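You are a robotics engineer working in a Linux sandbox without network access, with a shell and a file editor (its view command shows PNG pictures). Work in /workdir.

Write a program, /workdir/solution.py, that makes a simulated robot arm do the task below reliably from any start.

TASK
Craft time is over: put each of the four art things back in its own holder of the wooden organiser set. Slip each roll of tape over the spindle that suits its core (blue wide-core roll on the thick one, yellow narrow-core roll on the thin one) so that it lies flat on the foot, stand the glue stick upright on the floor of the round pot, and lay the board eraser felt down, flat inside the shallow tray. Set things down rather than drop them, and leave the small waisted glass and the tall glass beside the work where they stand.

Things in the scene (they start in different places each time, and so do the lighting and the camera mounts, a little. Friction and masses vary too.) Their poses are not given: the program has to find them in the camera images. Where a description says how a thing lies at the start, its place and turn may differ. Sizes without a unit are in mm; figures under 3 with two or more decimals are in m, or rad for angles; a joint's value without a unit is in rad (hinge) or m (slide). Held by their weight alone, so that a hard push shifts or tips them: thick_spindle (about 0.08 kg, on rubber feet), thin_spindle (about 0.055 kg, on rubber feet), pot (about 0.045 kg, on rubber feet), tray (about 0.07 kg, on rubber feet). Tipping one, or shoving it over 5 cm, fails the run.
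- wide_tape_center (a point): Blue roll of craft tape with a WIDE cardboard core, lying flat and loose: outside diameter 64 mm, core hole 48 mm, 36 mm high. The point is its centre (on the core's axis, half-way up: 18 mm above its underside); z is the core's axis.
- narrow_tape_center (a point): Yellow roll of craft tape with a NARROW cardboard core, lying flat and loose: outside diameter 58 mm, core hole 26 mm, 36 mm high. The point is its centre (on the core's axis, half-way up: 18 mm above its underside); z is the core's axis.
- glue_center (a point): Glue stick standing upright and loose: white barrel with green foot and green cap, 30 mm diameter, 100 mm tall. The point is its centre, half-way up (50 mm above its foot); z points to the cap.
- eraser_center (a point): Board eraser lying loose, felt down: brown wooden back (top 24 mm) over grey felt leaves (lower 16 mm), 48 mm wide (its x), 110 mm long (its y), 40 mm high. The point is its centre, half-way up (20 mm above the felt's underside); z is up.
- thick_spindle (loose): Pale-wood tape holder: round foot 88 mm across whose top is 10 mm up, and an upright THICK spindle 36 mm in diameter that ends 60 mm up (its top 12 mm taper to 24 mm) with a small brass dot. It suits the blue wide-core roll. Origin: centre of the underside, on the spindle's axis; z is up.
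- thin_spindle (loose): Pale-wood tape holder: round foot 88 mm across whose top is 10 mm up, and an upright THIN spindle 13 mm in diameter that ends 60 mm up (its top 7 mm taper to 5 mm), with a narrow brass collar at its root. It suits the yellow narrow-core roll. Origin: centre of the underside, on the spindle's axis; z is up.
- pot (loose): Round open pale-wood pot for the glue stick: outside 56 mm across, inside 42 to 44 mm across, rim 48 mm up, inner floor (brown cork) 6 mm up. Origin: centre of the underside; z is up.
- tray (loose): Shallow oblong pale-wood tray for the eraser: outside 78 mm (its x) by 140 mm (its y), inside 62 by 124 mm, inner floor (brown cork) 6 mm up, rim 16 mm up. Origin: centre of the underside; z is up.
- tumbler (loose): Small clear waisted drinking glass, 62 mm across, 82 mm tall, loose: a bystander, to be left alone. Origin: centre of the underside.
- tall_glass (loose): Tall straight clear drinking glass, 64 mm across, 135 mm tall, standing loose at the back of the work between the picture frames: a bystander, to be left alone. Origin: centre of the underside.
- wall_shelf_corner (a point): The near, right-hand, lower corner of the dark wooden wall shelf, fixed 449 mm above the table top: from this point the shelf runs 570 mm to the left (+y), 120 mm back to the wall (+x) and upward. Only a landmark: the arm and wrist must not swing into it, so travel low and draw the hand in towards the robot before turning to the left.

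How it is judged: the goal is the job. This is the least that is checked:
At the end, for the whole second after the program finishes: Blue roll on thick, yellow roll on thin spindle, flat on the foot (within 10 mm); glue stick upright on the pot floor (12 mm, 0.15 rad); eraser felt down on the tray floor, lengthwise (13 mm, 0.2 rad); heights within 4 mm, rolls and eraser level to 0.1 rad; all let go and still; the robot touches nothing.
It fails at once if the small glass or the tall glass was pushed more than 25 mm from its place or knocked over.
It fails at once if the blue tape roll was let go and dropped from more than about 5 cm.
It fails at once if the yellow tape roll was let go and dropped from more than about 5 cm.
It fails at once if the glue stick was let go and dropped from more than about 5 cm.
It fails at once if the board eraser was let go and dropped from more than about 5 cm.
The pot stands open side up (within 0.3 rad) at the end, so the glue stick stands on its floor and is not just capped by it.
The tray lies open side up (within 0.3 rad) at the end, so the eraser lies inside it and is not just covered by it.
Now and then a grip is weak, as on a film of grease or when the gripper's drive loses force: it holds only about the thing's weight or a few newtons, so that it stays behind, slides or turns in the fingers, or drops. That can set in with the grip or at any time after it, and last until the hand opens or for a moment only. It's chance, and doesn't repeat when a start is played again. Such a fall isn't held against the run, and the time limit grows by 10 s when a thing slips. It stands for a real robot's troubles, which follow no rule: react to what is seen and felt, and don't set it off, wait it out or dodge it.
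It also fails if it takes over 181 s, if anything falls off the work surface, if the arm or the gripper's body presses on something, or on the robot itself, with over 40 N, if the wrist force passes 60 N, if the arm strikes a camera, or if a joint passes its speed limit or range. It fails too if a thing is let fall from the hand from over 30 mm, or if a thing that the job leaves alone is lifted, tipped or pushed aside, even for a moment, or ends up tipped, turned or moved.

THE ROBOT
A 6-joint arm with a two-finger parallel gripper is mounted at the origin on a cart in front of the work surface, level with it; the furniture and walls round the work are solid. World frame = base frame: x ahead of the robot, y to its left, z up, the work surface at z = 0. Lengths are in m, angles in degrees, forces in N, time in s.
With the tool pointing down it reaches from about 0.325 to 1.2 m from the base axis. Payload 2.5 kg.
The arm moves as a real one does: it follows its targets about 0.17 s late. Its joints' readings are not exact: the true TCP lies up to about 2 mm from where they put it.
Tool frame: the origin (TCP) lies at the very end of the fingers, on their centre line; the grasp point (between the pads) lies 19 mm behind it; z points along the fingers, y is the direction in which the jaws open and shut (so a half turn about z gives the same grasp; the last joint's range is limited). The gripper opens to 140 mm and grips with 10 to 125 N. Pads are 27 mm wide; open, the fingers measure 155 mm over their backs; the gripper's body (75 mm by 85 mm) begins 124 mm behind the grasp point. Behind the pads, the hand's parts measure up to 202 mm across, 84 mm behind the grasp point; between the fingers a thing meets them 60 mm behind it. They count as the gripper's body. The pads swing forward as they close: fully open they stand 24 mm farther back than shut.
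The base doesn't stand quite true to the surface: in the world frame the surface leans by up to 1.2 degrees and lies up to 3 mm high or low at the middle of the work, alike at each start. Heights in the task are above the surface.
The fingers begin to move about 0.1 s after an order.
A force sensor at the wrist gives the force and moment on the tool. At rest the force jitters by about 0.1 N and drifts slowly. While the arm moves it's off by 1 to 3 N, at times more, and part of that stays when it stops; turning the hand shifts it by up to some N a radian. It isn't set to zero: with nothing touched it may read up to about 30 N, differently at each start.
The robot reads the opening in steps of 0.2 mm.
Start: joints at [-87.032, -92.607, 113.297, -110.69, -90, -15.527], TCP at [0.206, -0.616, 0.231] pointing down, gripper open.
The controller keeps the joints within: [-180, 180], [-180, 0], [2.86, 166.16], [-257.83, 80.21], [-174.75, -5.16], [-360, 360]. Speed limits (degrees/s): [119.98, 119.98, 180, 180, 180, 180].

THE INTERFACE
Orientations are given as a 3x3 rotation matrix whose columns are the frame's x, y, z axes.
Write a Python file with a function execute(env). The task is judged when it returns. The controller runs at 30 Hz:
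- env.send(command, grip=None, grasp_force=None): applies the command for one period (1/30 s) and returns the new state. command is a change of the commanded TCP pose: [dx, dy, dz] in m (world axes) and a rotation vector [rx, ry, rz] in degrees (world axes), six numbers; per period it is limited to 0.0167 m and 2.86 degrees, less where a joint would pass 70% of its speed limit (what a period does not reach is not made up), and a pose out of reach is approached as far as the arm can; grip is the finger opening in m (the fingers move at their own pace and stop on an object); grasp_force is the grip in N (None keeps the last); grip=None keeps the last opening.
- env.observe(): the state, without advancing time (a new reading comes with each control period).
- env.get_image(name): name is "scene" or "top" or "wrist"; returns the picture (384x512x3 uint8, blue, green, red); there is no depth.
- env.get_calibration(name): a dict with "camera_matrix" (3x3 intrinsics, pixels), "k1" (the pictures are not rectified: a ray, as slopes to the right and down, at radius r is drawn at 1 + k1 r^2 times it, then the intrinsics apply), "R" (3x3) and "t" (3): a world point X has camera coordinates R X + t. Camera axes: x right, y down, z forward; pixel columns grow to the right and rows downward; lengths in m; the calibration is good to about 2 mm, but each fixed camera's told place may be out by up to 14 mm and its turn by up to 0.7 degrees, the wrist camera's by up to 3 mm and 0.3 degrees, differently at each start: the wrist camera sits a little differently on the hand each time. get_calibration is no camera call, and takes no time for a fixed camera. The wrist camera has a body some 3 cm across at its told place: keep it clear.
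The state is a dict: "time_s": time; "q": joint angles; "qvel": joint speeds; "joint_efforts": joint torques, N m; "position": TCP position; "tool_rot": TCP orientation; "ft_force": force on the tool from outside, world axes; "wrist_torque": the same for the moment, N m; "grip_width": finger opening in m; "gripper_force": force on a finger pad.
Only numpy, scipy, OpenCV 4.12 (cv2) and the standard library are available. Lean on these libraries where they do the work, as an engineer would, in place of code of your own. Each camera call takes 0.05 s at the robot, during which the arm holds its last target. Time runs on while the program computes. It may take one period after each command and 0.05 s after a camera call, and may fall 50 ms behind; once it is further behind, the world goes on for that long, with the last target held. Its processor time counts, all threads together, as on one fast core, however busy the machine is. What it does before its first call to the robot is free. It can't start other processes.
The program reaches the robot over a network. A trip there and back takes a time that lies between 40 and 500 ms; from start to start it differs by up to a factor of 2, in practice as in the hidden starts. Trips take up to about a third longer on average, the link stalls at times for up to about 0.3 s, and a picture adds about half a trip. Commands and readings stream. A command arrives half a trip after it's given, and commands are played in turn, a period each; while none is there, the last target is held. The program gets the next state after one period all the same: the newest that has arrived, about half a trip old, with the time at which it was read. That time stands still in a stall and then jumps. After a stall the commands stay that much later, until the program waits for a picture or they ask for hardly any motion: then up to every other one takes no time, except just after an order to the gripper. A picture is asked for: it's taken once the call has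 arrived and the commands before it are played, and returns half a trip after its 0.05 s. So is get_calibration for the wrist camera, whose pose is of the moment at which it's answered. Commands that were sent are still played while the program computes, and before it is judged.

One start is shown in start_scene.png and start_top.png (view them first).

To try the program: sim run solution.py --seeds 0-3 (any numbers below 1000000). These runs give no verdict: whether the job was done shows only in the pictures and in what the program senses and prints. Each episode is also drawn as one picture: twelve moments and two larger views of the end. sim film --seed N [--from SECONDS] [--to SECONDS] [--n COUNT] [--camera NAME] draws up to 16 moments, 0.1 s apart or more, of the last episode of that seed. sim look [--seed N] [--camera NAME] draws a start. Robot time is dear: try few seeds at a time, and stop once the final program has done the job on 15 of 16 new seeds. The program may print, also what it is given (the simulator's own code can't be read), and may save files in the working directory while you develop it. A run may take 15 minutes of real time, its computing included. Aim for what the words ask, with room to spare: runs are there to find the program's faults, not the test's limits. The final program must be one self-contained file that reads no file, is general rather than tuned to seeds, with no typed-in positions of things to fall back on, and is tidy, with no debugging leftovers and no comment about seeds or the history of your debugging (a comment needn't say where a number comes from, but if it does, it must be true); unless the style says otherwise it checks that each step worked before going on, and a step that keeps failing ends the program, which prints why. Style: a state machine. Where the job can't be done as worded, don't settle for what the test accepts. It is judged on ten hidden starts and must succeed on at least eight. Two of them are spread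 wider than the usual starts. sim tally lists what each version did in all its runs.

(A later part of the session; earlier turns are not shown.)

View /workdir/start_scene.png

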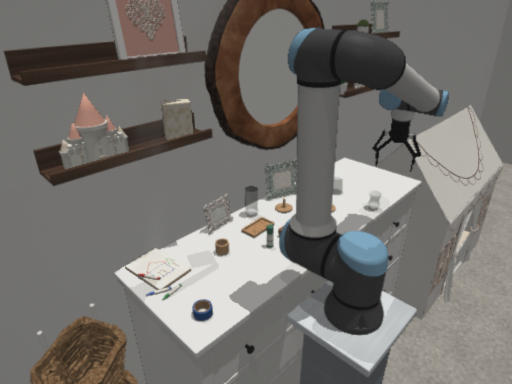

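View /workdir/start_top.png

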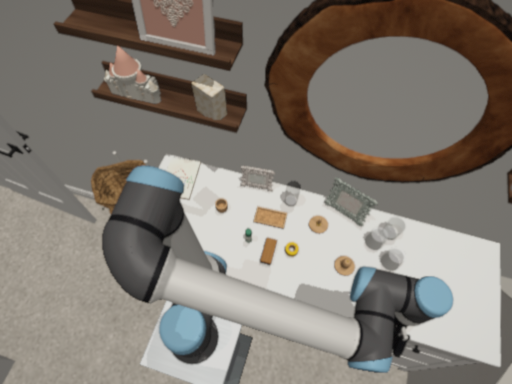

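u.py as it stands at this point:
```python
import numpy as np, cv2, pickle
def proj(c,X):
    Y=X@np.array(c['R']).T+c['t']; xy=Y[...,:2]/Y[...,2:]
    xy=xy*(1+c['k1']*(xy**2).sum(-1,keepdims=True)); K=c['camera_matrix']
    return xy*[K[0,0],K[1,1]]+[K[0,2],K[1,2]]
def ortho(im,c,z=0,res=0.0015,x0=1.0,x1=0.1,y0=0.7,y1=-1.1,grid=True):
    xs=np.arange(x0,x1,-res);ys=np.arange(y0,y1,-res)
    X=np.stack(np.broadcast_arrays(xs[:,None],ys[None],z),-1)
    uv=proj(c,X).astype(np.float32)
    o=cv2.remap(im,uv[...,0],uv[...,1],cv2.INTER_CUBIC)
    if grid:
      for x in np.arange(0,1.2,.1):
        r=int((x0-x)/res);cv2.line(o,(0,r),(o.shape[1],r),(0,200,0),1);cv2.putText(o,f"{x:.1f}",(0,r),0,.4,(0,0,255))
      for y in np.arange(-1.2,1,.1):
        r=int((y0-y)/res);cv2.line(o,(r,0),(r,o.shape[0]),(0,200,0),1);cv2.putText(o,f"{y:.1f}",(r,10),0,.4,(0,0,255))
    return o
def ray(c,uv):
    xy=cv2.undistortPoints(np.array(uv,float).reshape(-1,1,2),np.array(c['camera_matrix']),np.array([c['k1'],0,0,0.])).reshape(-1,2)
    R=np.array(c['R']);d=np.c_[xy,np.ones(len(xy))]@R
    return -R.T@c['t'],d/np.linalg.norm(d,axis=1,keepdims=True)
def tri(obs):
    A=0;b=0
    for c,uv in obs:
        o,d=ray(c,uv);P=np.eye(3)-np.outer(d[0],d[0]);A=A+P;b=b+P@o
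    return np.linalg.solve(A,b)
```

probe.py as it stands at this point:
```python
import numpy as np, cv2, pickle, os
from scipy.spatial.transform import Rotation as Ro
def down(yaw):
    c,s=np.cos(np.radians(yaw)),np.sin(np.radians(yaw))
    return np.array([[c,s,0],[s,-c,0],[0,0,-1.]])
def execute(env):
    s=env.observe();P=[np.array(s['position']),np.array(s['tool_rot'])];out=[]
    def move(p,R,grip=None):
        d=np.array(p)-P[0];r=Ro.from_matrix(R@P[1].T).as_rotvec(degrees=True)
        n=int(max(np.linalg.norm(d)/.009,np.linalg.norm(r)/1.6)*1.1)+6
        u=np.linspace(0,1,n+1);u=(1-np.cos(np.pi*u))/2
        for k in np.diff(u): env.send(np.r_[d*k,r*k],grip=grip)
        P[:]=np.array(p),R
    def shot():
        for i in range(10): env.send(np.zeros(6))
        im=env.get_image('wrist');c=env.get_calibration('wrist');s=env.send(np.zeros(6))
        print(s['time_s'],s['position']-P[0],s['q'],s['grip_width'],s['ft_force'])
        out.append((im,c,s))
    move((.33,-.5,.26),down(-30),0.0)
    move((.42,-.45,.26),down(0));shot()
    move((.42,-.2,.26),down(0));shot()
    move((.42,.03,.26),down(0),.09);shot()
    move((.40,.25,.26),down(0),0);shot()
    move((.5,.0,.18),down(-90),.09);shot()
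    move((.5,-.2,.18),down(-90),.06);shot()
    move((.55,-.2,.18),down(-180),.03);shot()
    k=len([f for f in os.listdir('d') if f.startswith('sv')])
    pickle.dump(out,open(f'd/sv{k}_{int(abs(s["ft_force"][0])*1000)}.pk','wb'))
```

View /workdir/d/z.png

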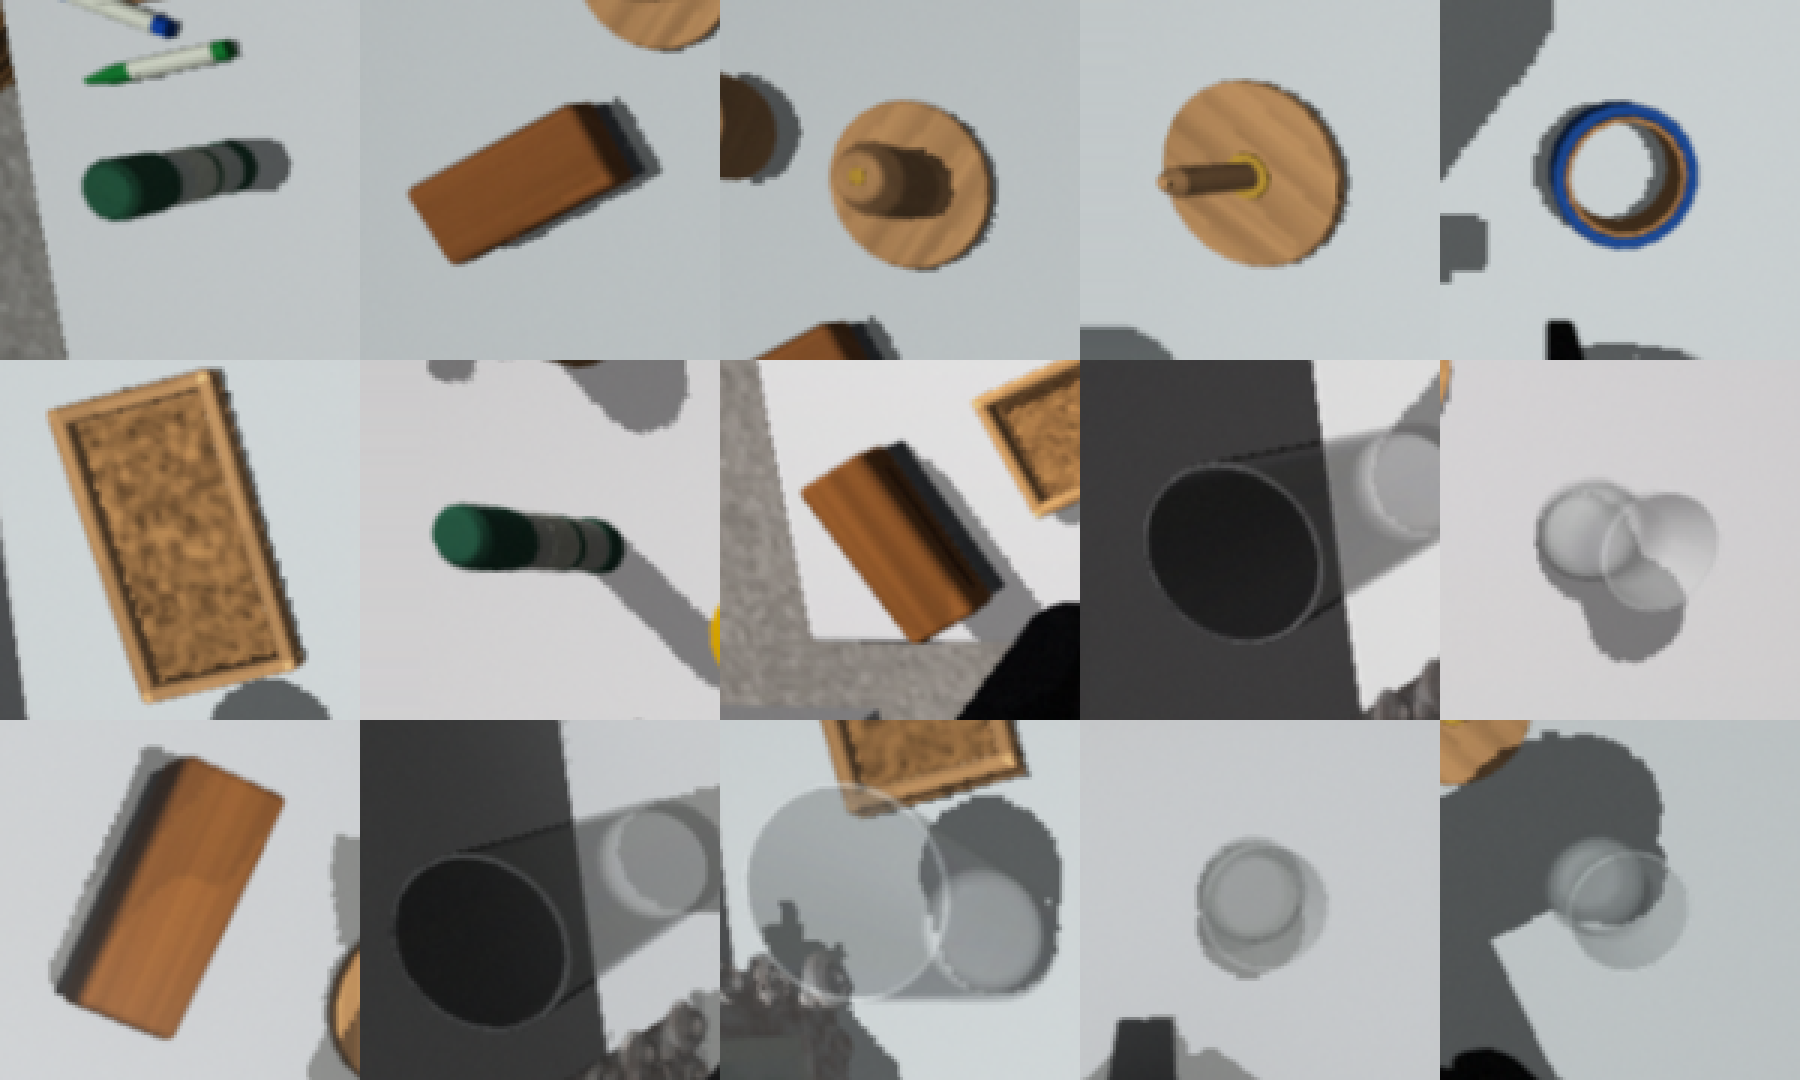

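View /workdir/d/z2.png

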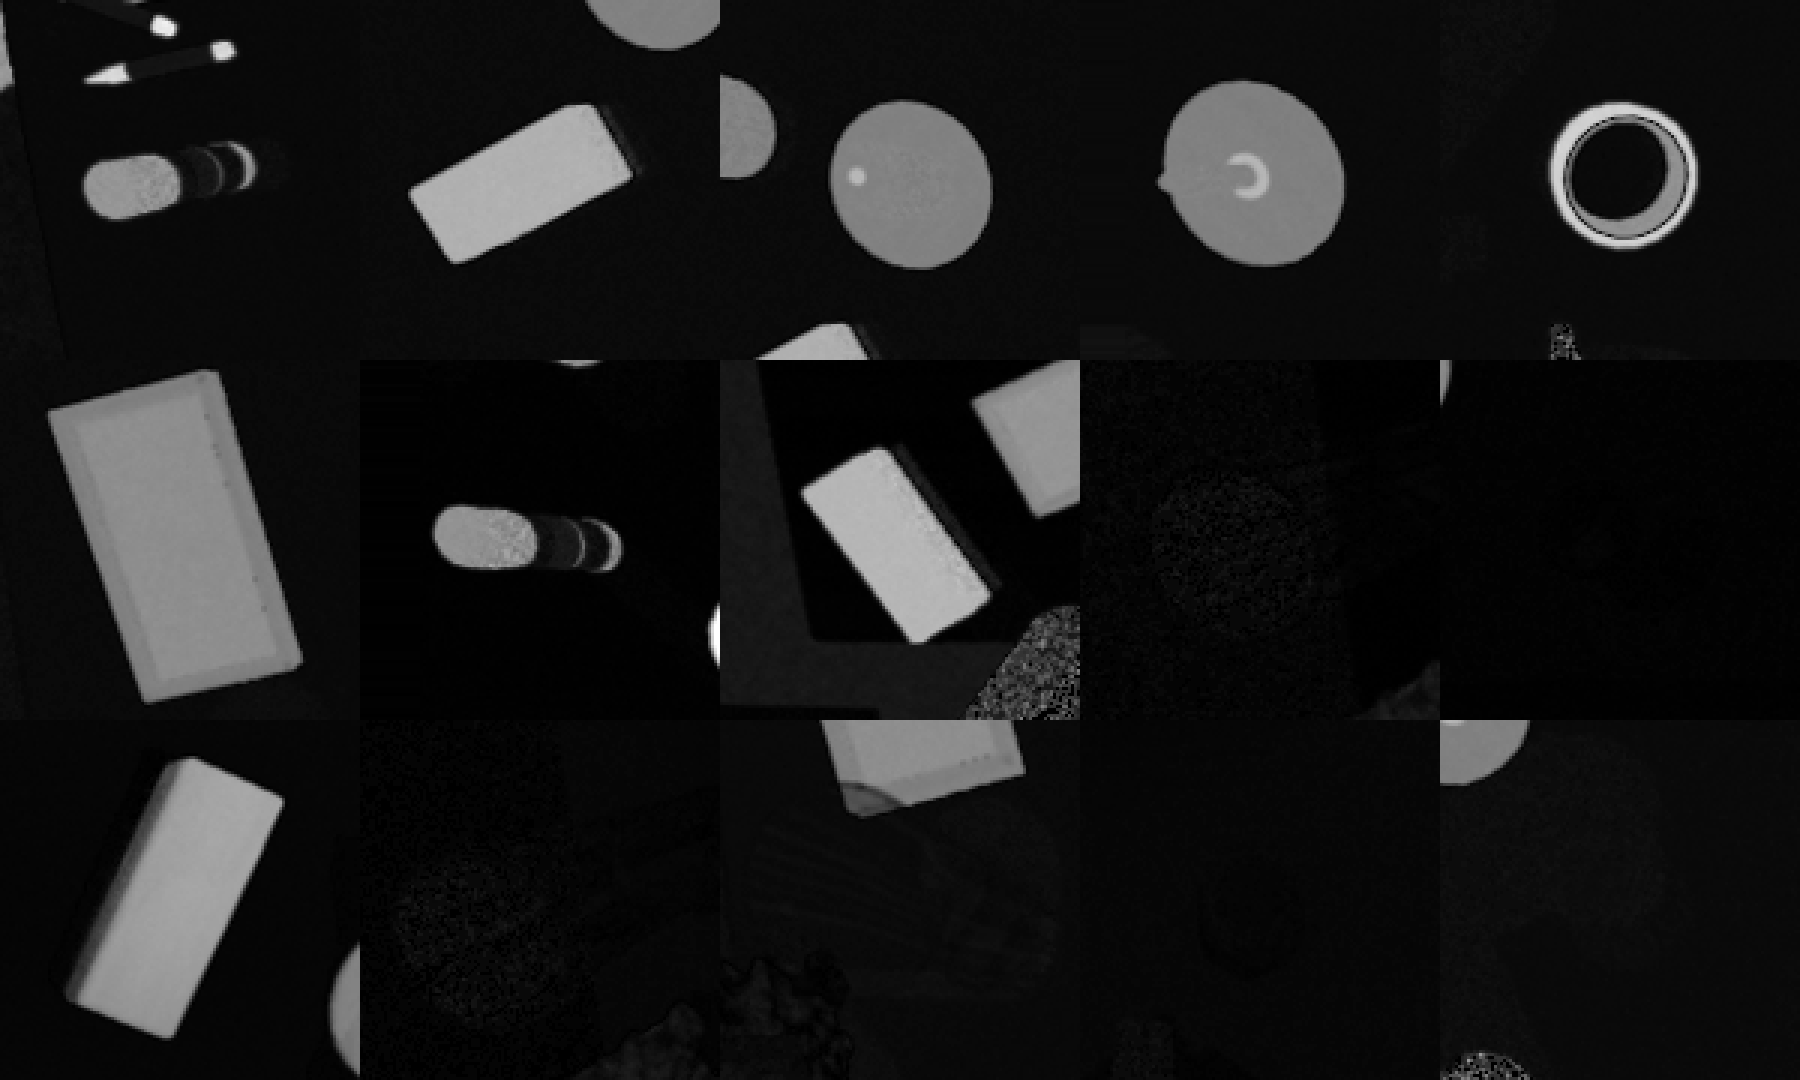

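```bash
cd /workdir; python3 -c "
from u import *
import glob
np.set_printoptions(precision=3,suppress=True,linewidth=200)
D=[pickle.load(open(f,'rb')) for f in sorted(glob.glob('d/sv*pk'))]
rows=[]
for d in D:
  im=d[2][0].astype(np.float32);w=np.median(im[(im.min(2)>150)],axis=0);print(w)
  im=im*(w.mean()/w);h=cv2.cvtColor(im/255,cv2.COLOR_BGR2HSV)
  m=(h[...,1]>.3)&(h[...,1]*h[...,2]>.04)
  n,l,st,ce=cv2.connectedComponentsWithStats(m.astype(np.uint8))
  for i in range(1,n):
    if st[i,4]>25: print(ce[i].round(),st[i,4],np.percentile(h[l==i][:,0],[5,25,50,75,95]).round(1),np.percentile(h[l==i][:,1],[5,50,95]))
  rows.append(cv2.applyColorMap(np.clip((h[...,0]-15)*6,0,255).astype(np.uint8),cv2.COLORMAP_JET)*m[...,None])
cv2.imwrite('d/z.png',np.hstack(rows))
d=D[0]
o=[ortho(d[i][0],d[i][1],res=.001,x0=.85,x1=.45,y0=.5,y1=-.85) for i in (0,3,4,5,6)]
cv2.imwrite('d/o.png',np.vstack(o))
t=pickle.load(open('d/p_top.pk','rb'))[1];s=pickle.load(open('d/p_scene.pk','rb'))[1]
for n,c,p in (('mirror bottom top',t,(1200,520)),('mirror bottom scene',s,(780,442)),('mirror left scene back',s,(570,200)),('front',s,(602,200)),('left top',t,(797,230)),('inner bottom top',t,(1190,450)),('inner bottom scene',s,(770,368))):
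  o,dd=ray(c,np.array(p)/3);print(n,[ (o+dd[0]*(x-o[0])/dd[0,0]) for x in (.70,.74,.78)])
"
```

View /workdir/d/z.png

View /workdir/d/o.png

```text
[196. 195. 190.]
[38. 22.] 76 [  2.7   5.1   7.7  13.3 350.4] [0.319 0.498 0.676]
[69. 13.] 70 [ 1.4  4.1  5.8 10.  13.6] [0.314 0.516 0.738]
[103.  60.] 322 [26.  27.6 28.7 30.  32.8] [0.323 0.499 0.598]
[429.  20.] 3507 [27.4 28.6 29.1 29.6 30.5] [0.337 0.567 0.586]
[15. 33.] 114 [  0.5   1.    1.6   2.7 359. ] [0.385 0.926 0.962]
[74. 65.] 57 [214.9 216.6 218.5 222.3 224.8] [0.318 0.447 0.726]
[189.  71.] 1352 [26.8 28.6 29.2 29.7 30.6] [0.479 0.526 0.579]
[41. 70.] 90 [  0.3   1.7   5.4 219.9 358.2] [0.345 0.79  0.964]
[256.  95.] 2425 [28.  29.  29.4 29.9 30.5] [0.502 0.515 0.532]
[365. 112.] 1011 [ 26.   28.2 217.3 218.3 221.1] [0.366 0.605 0.831]
[  2. 119.] 128 [26.2 28.8 29.4 30.5 31.7] [0.447 0.593 0.635]
[17. 98.] 77 [219.5 220.1 220.6 221.3 224.1] [0.38  0.904 0.939]
[462. 120.] 1401 [27.8 41.8 43.4 44.7 45. ] [0.571 0.989 1.   ]
[ 56. 112.] 49 [219.2 220.  220.5 221.6 222.6] [0.351 0.903 0.96 ]
[ 75. 120.] 47 [131.1 134.2 135.1 136.  137.2] [0.377 0.818 0.887]
[ 38. 128.] 66 [132.7 134.3 135.3 136.  137. ] [0.338 0.824 0.866]
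[208. 168.] 2066 [24.1 24.9 25.3 25.7 26.2] [0.664 0.696 0.709]
[ 83. 158.] 56 [144.8 148.7 150.6 152.9 156.8] [0.338 0.526 0.637]
[ 45. 165.] 562 [145.4 148.9 150.4 151.2 155.9] [0.451 0.566 0.62 ]
[137. 377.] 275 [203.  205.1 206.1 207.2 208.7] [0.466 0.503 0.531]
[499. 379.] 80 [0.4 1.4 2.3 2.5 3.4] [0.347 0.42  0.44 ]
[382. 381.] 63 [0.4 1.4 2.2 2.3 3.8] [0.34  0.42  0.437]
[224. 223. 224.]
[59. 20.] 149 [  2.4   4.9   7.9  14.1 223.2] [0.314 0.503 0.778]
[106.  60.] 322 [26.6 28.5 29.7 31.4 34. ] [0.328 0.476 0.588]
[360.  20.] 1521 [28.  29.4 30.3 31.4 32.8] [0.509 0.549 0.593]
[476.  40.] 2512 [28.9 29.9 30.8 32.  33.1] [0.514 0.545 0.567]
[20. 34.] 103 [0.5 1.  1.6 2.2 6.6] [0.447 0.912 0.936]
[97. 36.] 29 [125.  127.  130.4 133.1 135.5] [0.314 0.431 0.667]
[55. 71.] 120 [  1.    2.1 215.3 220.8 259. ] [0.33  0.592 0.949]
[  3. 110.] 361 [26.5 28.4 29.2 30.3 31.8] [0.522 0.602 0.646]
[364. 100.] 483 [151.  152.6 153.7 154.4 156.6] [0.482 0.566 0.593]
[21. 98.] 73 [219.  219.7 220.1 221.5 225.4] [0.38  0.871 0.914]
[492. 125.] 1815 [29.9 31.7 32.3 32.8 33.8] [0.511 0.527 0.575]
[ 59. 112.] 51 [218.1 219.7 220.7 221.6 224. ] [0.373 0.889 0.931]
[ 78. 120.] 46 [132.7 135.8 136.9 137.8 139.5] [0.357 0.809 0.886]
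[412. 137.] 1290 [29.1 42.6 45.  46.4 46.8] [0.54 1.   1.  ]
[ 42. 128.] 66 [133.5 135.7 136.7 137.2 137.9] [0.412 0.818 0.848]
[237. 165.] 655 [ 26.6  29.8 217.6 218.7 221. ] [0.364 0.592 0.814]
[136. 187.] 3654 [28.1 29.3 30.3 30.9 32.5] [0.497 0.577 0.6  ]
[ 64. 232.] 2047 [23.7 26.  26.6 27.2 28. ] [0.615 0.709 0.731]
[136. 376.] 245 [203.3 204.6 205.5 206.6 208. ] [0.465 0.5   0.523]
[383. 381.] 52 [1.2 2.  2.7 2.8 5. ] [0.338 0.416 0.431]
[502. 380.] 70 [1.2 2.  2.7 2.9 4.5] [0.342 0.417 0.443]
[208. 205. 203.]
[39. 17.] 38 [  0.4   0.8   1.3   2.  359.7] [0.307 0.395 0.527]
[72. 12.] 44 [0.3 0.7 1.  1.6 2.7] [0.311 0.429 0.544]
[90. 18.] 26 [131.9 132.5 133.4 133.8 135.7] [0.305 0.41  0.551]
[16. 31.] 96 [  0.4   0.5   1.    1.5 359.8] [0.368 0.633 0.683]
[430.  55.] 2435 [28.9 31.  31.5 32.  33.7] [0.482 0.541 0.566]
[79. 61.] 50 [216.7 219.  220.2 223.4 225.7] [0.315 0.388 0.589]
[496.  75.] 1532 [28.6 30.5 31.4 32.3 35.4] [0.483 0.568 0.597]
[40. 70.] 39 [  0.7   0.9   1.7   4.  359.3] [0.329 0.49  0.578]
[387.  96.] 1137 [26.  28.7 30.2 31.5 35. ] [0.314 0.472 0.531]
[  1. 102.] 89 [27.8 28.6 29.3 30.4 31.4] [0.389 0.507 0.531]
[206. 112.] 2299 [27.6 28.7 29.4 30.5 33.5] [0.367 0.445 0.497]
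[18. 95.] 67 [223.4 224.7 225.6 226.2 227.2] [0.316 0.571 0.603]
[292. 140.] 2154 [24.1 25.1 25.6 26.  26.6] [0.468 0.566 0.591]
[ 56. 109.] 32 [223.1 223.7 224.4 225.3 226.6] [0.377 0.624 0.684]
[ 75. 118.] 30 [129.4 131.5 131.8 132.  133.1] [0.351 0.545 0.614]
[  2. 120.] 35 [24.8 27.4 28.3 30.  32.5] [0.315 0.376 0.487]
[  3. 127.] 43 [24.7 26.7 28.  29.2 31.1] [0.327 0.436 0.496]
[ 39. 126.] 68 [129.5 131.1 131.9 132.3 132.9] [0.354 0.581 0.654]
[359. 150.] 1021 [31.  40.  47.1 48.7 49.7] [0.332 0.76  0.786]
[443. 177.] 646 [ 26.7  30.  218.8 220.  223.3] [0.307 0.461 0.667]
[ 38. 221.] 261 [148.9 150.2 150.8 151.9 153. ] [0.347 0.47  0.49 ]
[135. 376.] 264 [200.  202.2 203.7 205.3 207.7] [0.436 0.488 0.527]
[500. 378.] 83 [1.1 2.1 2.9 3.5 4.4] [0.347 0.424 0.444]
[383. 380.] 77 [1.3 2.1 3.  3.1 4.2] [0.358 0.412 0.428]
mirror bottom top [array([ 0.7  , -0.58 ,  0.343]), array([ 0.74 , -0.598,  0.285]), array([ 0.78 , -0.615,  0.227])]
mirror bottom scene [array([ 0.7  , -0.377,  0.263]), array([ 0.74 , -0.421,  0.24 ]), array([ 0.78 , -0.464,  0.217])]
mirror left scene back [array([ 0.7  , -0.022,  0.677]), array([ 0.74 , -0.052,  0.67 ]), array([ 0.78 , -0.083,  0.662])]
front [array([ 0.7  , -0.07 ,  0.671]), array([ 0.74 , -0.102,  0.663]), array([ 0.78 , -0.135,  0.655])]
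left top [array([ 0.7  , -0.072,  0.683]), array([ 0.74 , -0.062,  0.642]), array([ 0.78 , -0.053,  0.602])]
inner bottom top [array([ 0.7  , -0.524,  0.471]), array([ 0.74 , -0.539,  0.42 ]), array([ 0.78 , -0.553,  0.368])]
inner bottom scene [array([ 0.7  , -0.359,  0.387]), array([ 0.74 , -0.403,  0.369]), array([ 0.78 , -0.446,  0.35 ])]
```

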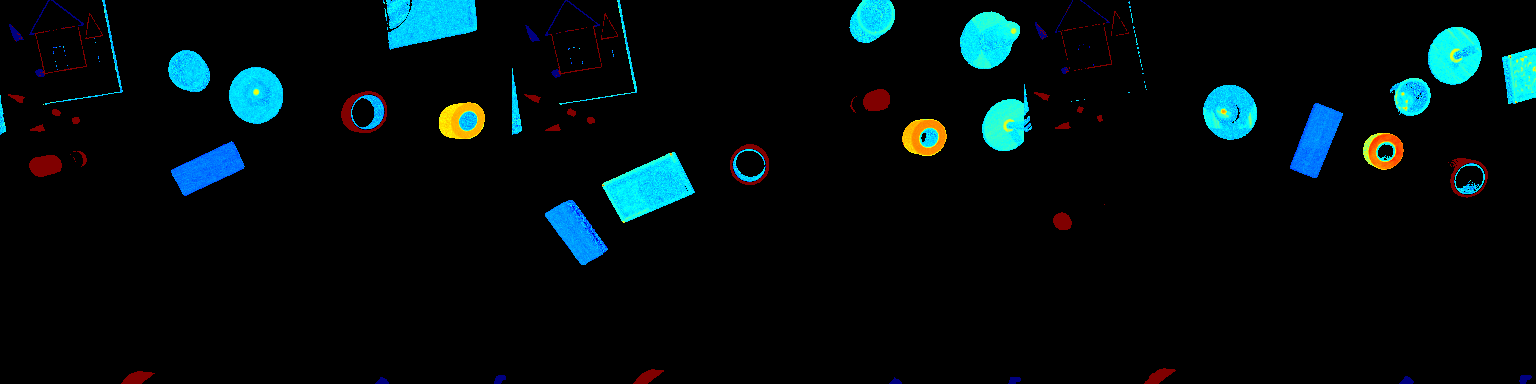

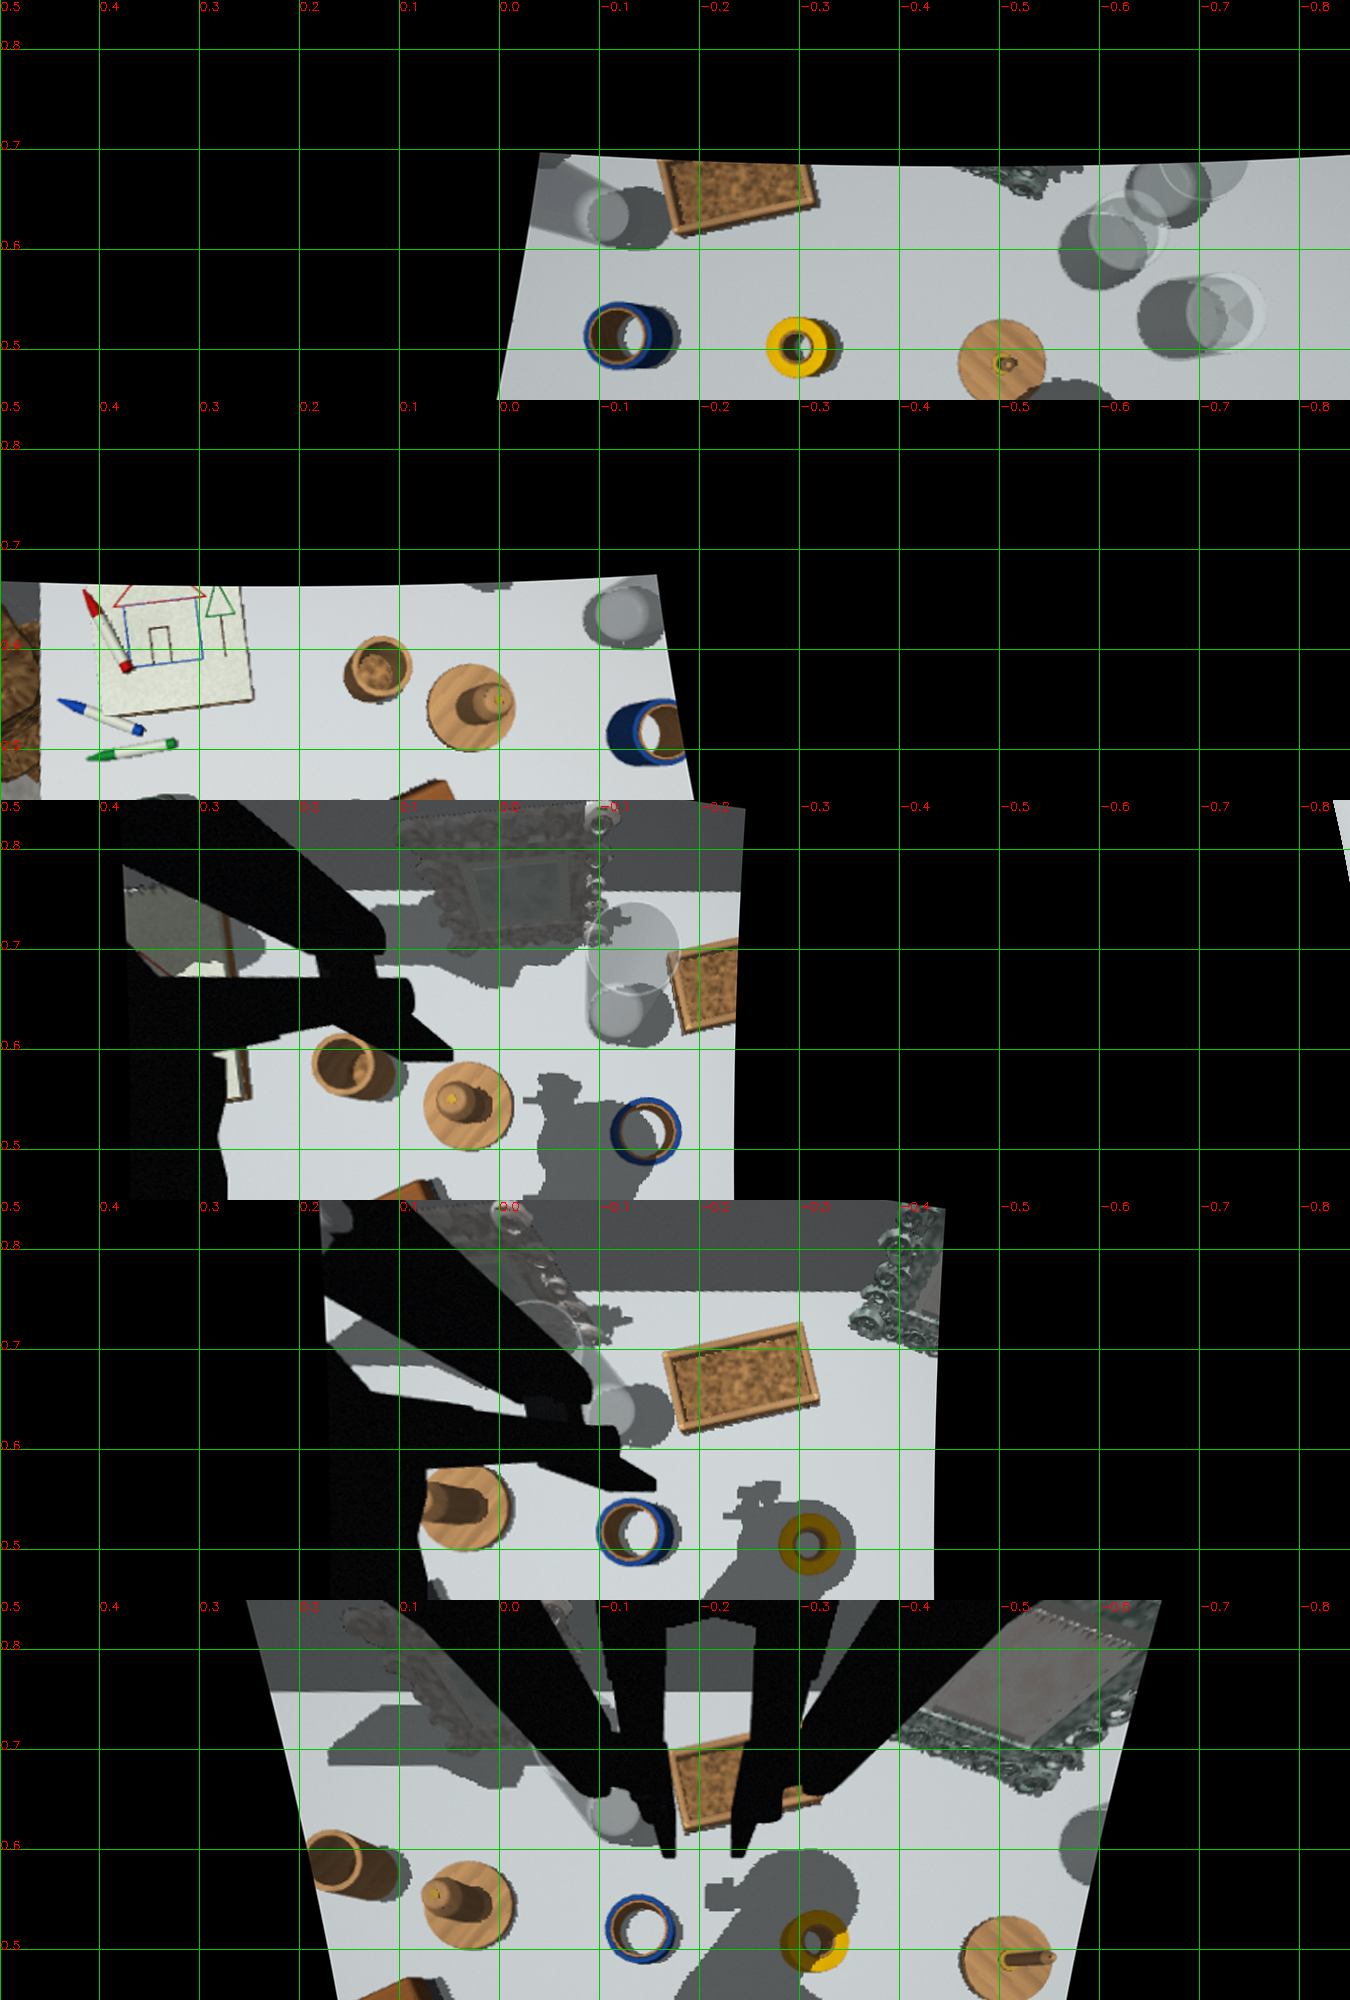

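```bash
cd /workdir; python3 - <<'E'
s=open('probe.py').read()
a=s.index("    move((.33,-.5");b=s.index("    k=len(")
s=s[:a]+'''    def T(a): return Ro.from_euler('y',-a,degrees=True).as_matrix()
    for y in (-.45,-.19,.07,.36): move((.48,y,.27),down(-90),0.);shot()
    move((.40,.26,.27),down(0));shot()
    move((.54,-.02,.27),T(12)@down(0));shot()
    move((.54,-.32,.27),T(12)@down(0));shot()
    move((.40,-.25,.27),down(0));shot()
    if s['ft_force'][0]>3.8 and s['ft_force'][0]<4 and s['ft_force'][1]>7:
        move((.6,-.45,.36),T(42)@down(-90));shot()
        move((.6,-.25,.36),T(42)@down(-90));shot()
        move((.6,-.1,.45),T(42)@down(-90));shot()
        move((.58,.1,.45),T(40)@down(-90));shot()
        move((.58,.2,.45),T(40)@down(-90));shot()
'''+s[b:].replace("'sv'","'sw'").replace("d/sv","d/sw")
open('probe.py','w').write(s)
E
sim run probe.py --seeds 0,11,14 | grep -v '^  '; python3 -c "
from u import *
import glob
for k,f in enumerate(sorted(glob.glob('d/sw*pk'))):
  o=[v[0] for v in pickle.load(open(f,'rb'))];print(f,len(o))
  if len(o)>8:
    e=[cv2.resize(x,None,fx=1.5,fy=1.5) for x in o[8:]];e.append(e[0]*0);cv2.imwrite('d/z.png',np.vstack([np.hstack(e[i:i+2]) for i in (0,2,4)]))
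  o+=[o[0]*0]
  cv2.imwrite(f'd/m{k}.png',np.vstack([np.hstack(o[i:i+3]) for i in (0,3,6)]))
"
```

View /workdir/d/z.png

View /workdir/d/m1.png

```text
seed 0: ran (31.87 s)
seed 11: ran (18.93 s)
seed 14: ran (20.05 s)
seed 0 drawn, picture: /workdir/pics/film_7_0.png
seed 11 drawn, picture: /workdir/pics/film_7_11.png
seed 14 drawn, picture: /workdir/pics/film_7_14.png
3 run
d/sw0_5900.pk 8
d/sw1_4870.pk 8
d/sw2_3898.pk 13
```

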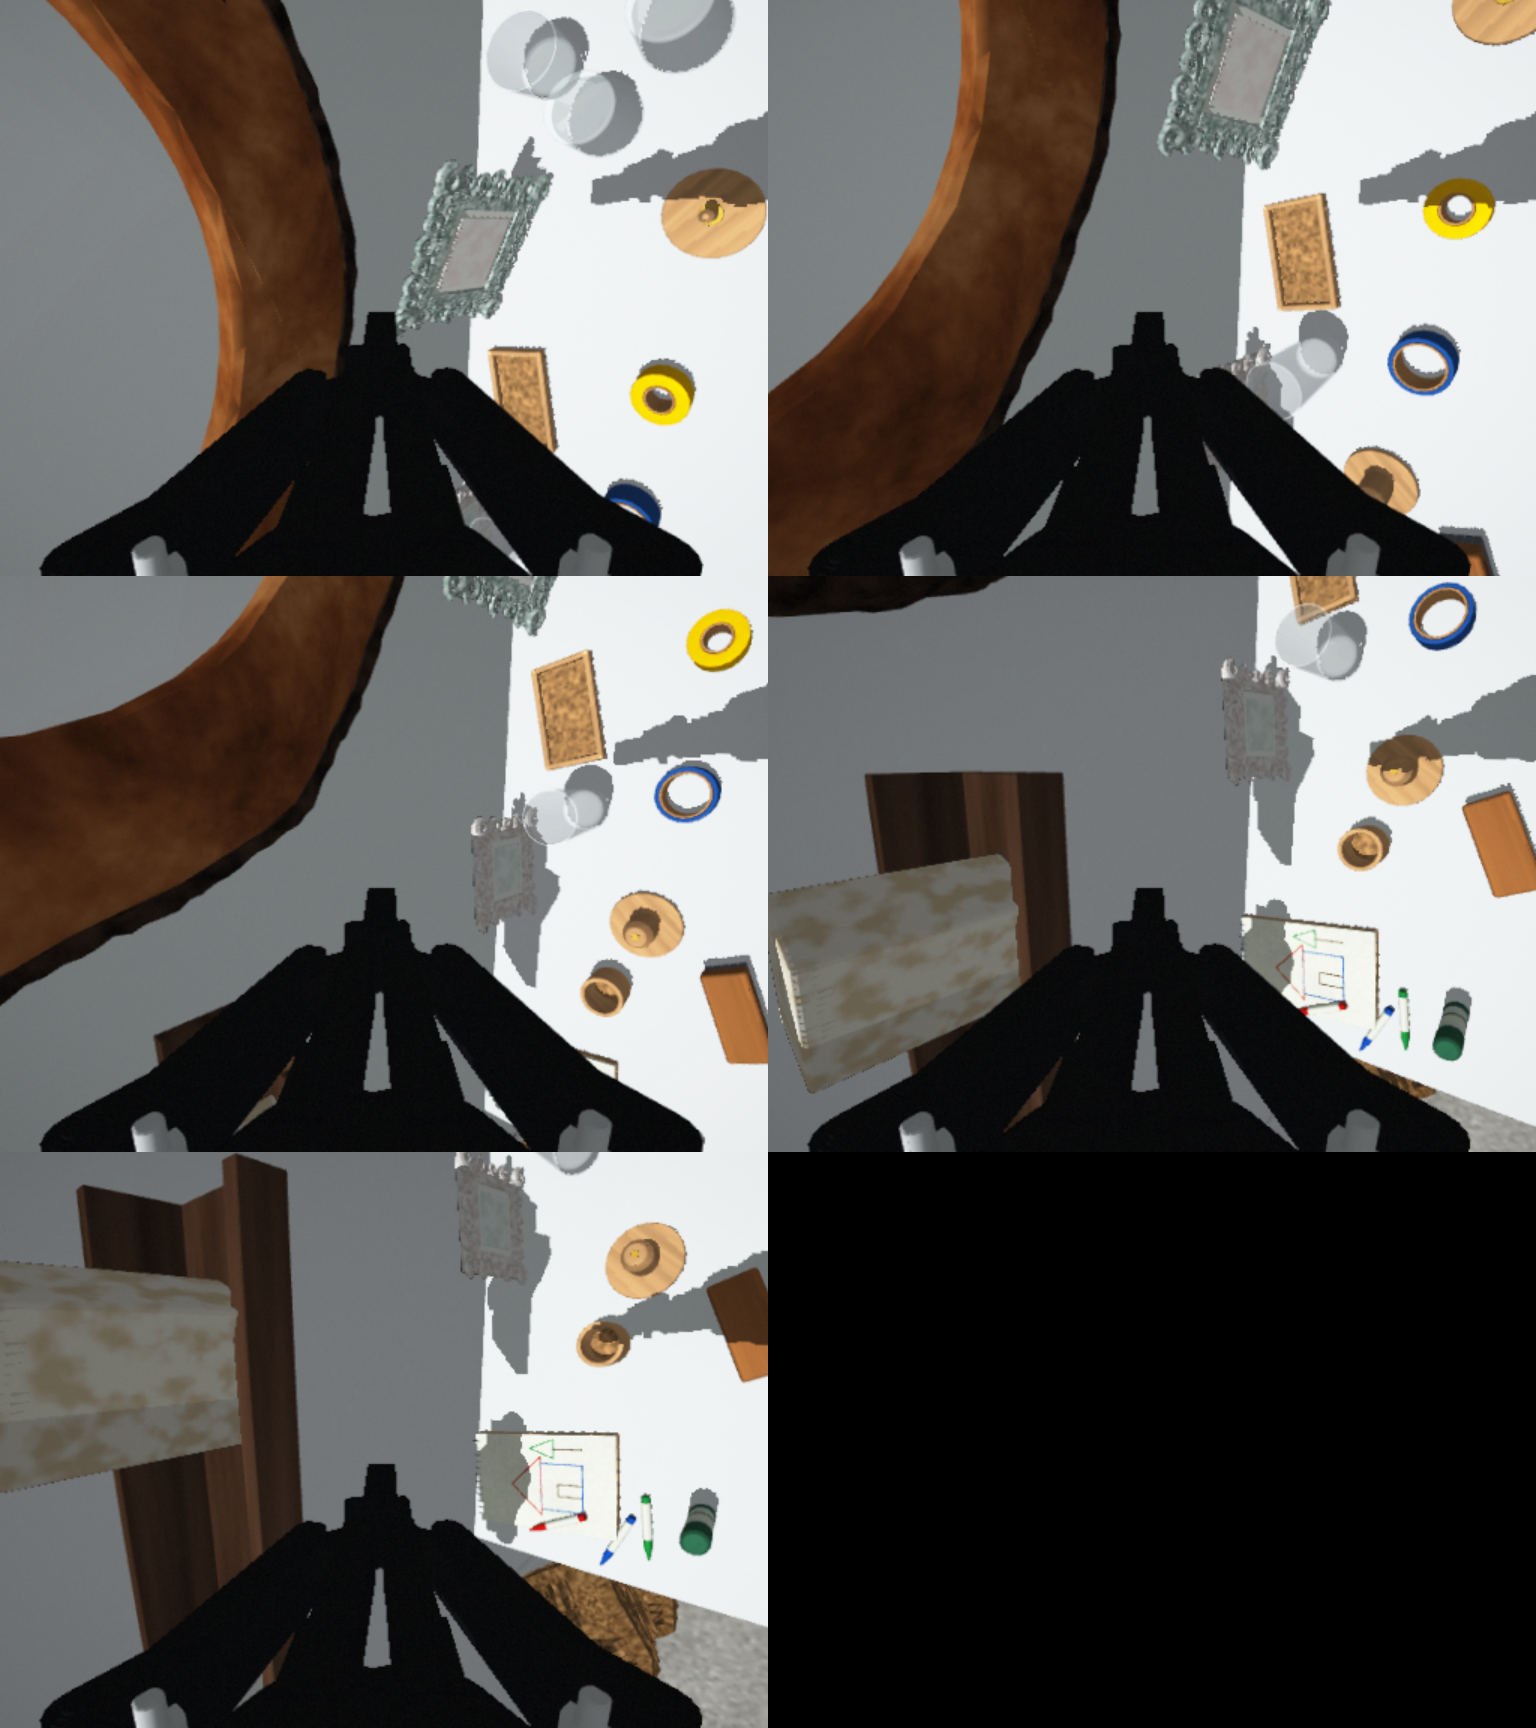

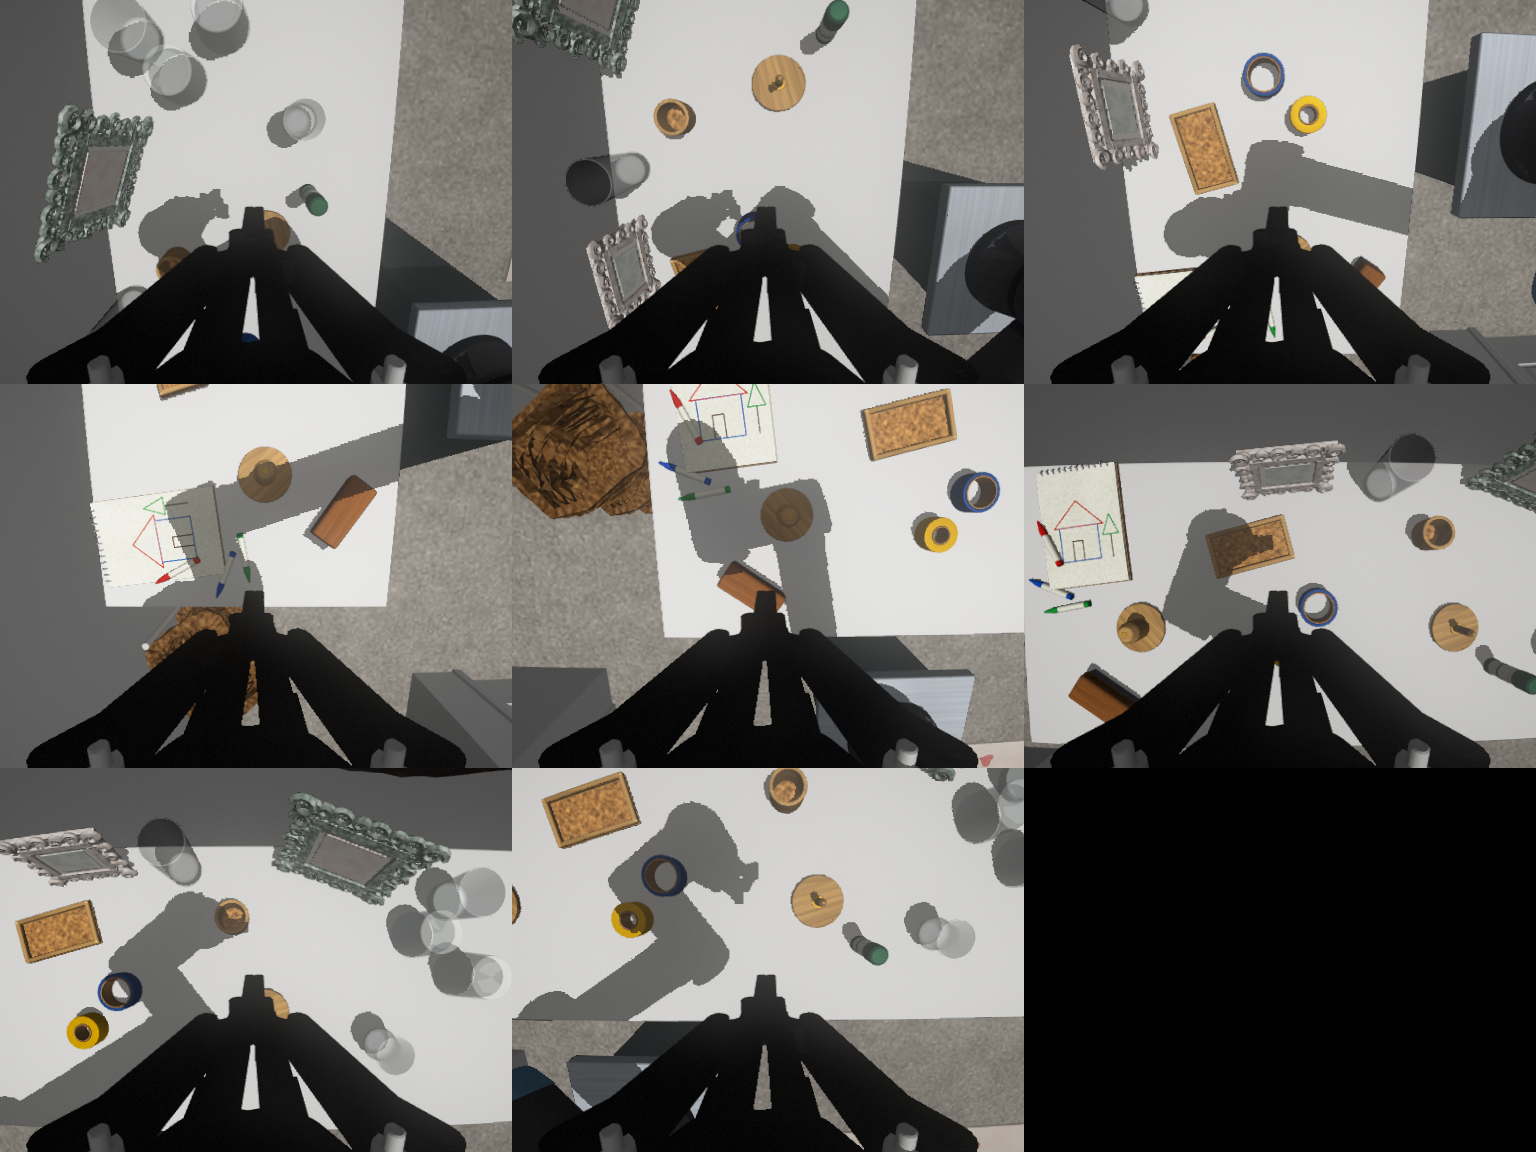

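```bash
cd /workdir; python3 -c "
from u import *
np.set_printoptions(precision=3,suppress=True,linewidth=200)
d=pickle.load(open('d/sw2_3898.pk','rb'))
P=lambda i,x,y:(d[8+i][1],((x-768*(i%2))/1.5,(y-576*(i//2))/1.5))
print('shelf',tri([P(3,1062,773),P(4,287,1171)]),tri([P(3,866,773),P(4,77,1190)]))
print('fr2 TL',tri([P(0,398,325),P(1,1161,148),P(2,445,592)]),'BL',tri([P(0,494,315),P(1,1270,165),P(2,535,632)]))
e=pickle.load(open('d/sw1_4870.pk','rb'))
print('fr2 TR',tri([P(0,445,162),(d[6][1],(448,852-768))]),'BR',tri([P(0,551,175),(d[6][1],(384,903-768))]))
print('fr1',tri([P(3,1222,662),P(4,457,1160)]),tri([P(3,1228,780),P(4,460,1272)]),tri([P(3,1288,780),P(4,525,1278)]))
for nm,a,b in (('g1',(168,70),(440,932-768)),('g2',(118,24),(480,892-768)),('g3',(215,5),(487,977-768))): print(nm,tri([(e[0][1],a),(e[6][1],b)]))
for x in np.arange(.69,.78,.01):
  ys=np.arange(0,-.7,-.002);zs=np.arange(.7,.15,-.002)
  X=np.stack(np.broadcast_arrays(x,ys[None],zs[:,None]),-1);o=[]
  for i in (8,9,10):
    uv=proj(d[i][1],X).astype(np.float32);o.append(cv2.remap(d[i][0],uv[...,0],uv[...,1],1).astype(float))
  r=[]
  for a,b in ((0,1),(1,2)):
    m=(o[a][...,2]>o[a][...,0]+20)&(o[b][...,2]>o[b][...,0]+20);m=cv2.erode(m.astype(np.uint8),np.ones((7,7)))>0
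    r.append(np.corrcoef(o[a][m][:,2],o[b][m][:,2])[0,1])
  print(round(x,3),r)
  if abs(x-.73)<.001: cv2.imwrite('d/z.png',np.hstack(o))
"
```

View /workdir/d/z.png

```text
shelf [0.648 0.029 0.451] [0.77  0.028 0.524]
fr2 TL [ 0.761 -0.368  0.164] BL [ 0.72  -0.353  0.004]
fr2 TR [ 0.689 -0.549  0.173] BR [ 0.654 -0.541  0.009]
fr1 [ 0.773 -0.113  0.07 ] [0.716 0.045 0.145] [0.672 0.047 0.058]
g1 [ 0.601 -0.601  0.077]
g2 [ 0.661 -0.658  0.086]
g3 [ 0.533 -0.683  0.072]
0.69 [np.float64(0.8030084714896459), np.float64(0.6989076994455324)]
0.7 [np.float64(0.873202461253185), np.float64(0.812445256136151)]
0.71 [np.float64(0.931165549179658), np.float64(0.9080305586535143)]
0.72 [np.float64(0.9844753558559852), np.float64(0.9734449455746172)]
0.73 [np.float64(0.9660043646883492), np.float64(0.9279508555984183)]
0.74 [np.float64(0.921898704418019), np.float64(0.849744752491105)]
0.75 [np.float64(0.8971226027205825), np.float64(0.7787582406243563)]
0.76 [np.float64(0.8685002215406281), np.float64(0.7181348678654282)]
0.77 [np.float64(0.8286303483630842), np.float64(0.6630218234285188)]
0.78 [np.float64(0.7965175892792163), np.float64(0.6177541648170181)]
[ WARN:0@0.223] global loadsave.cpp:1063 imwrite_ Unsupported depth image for selected encoder is fallbacked to CV_8U.
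```

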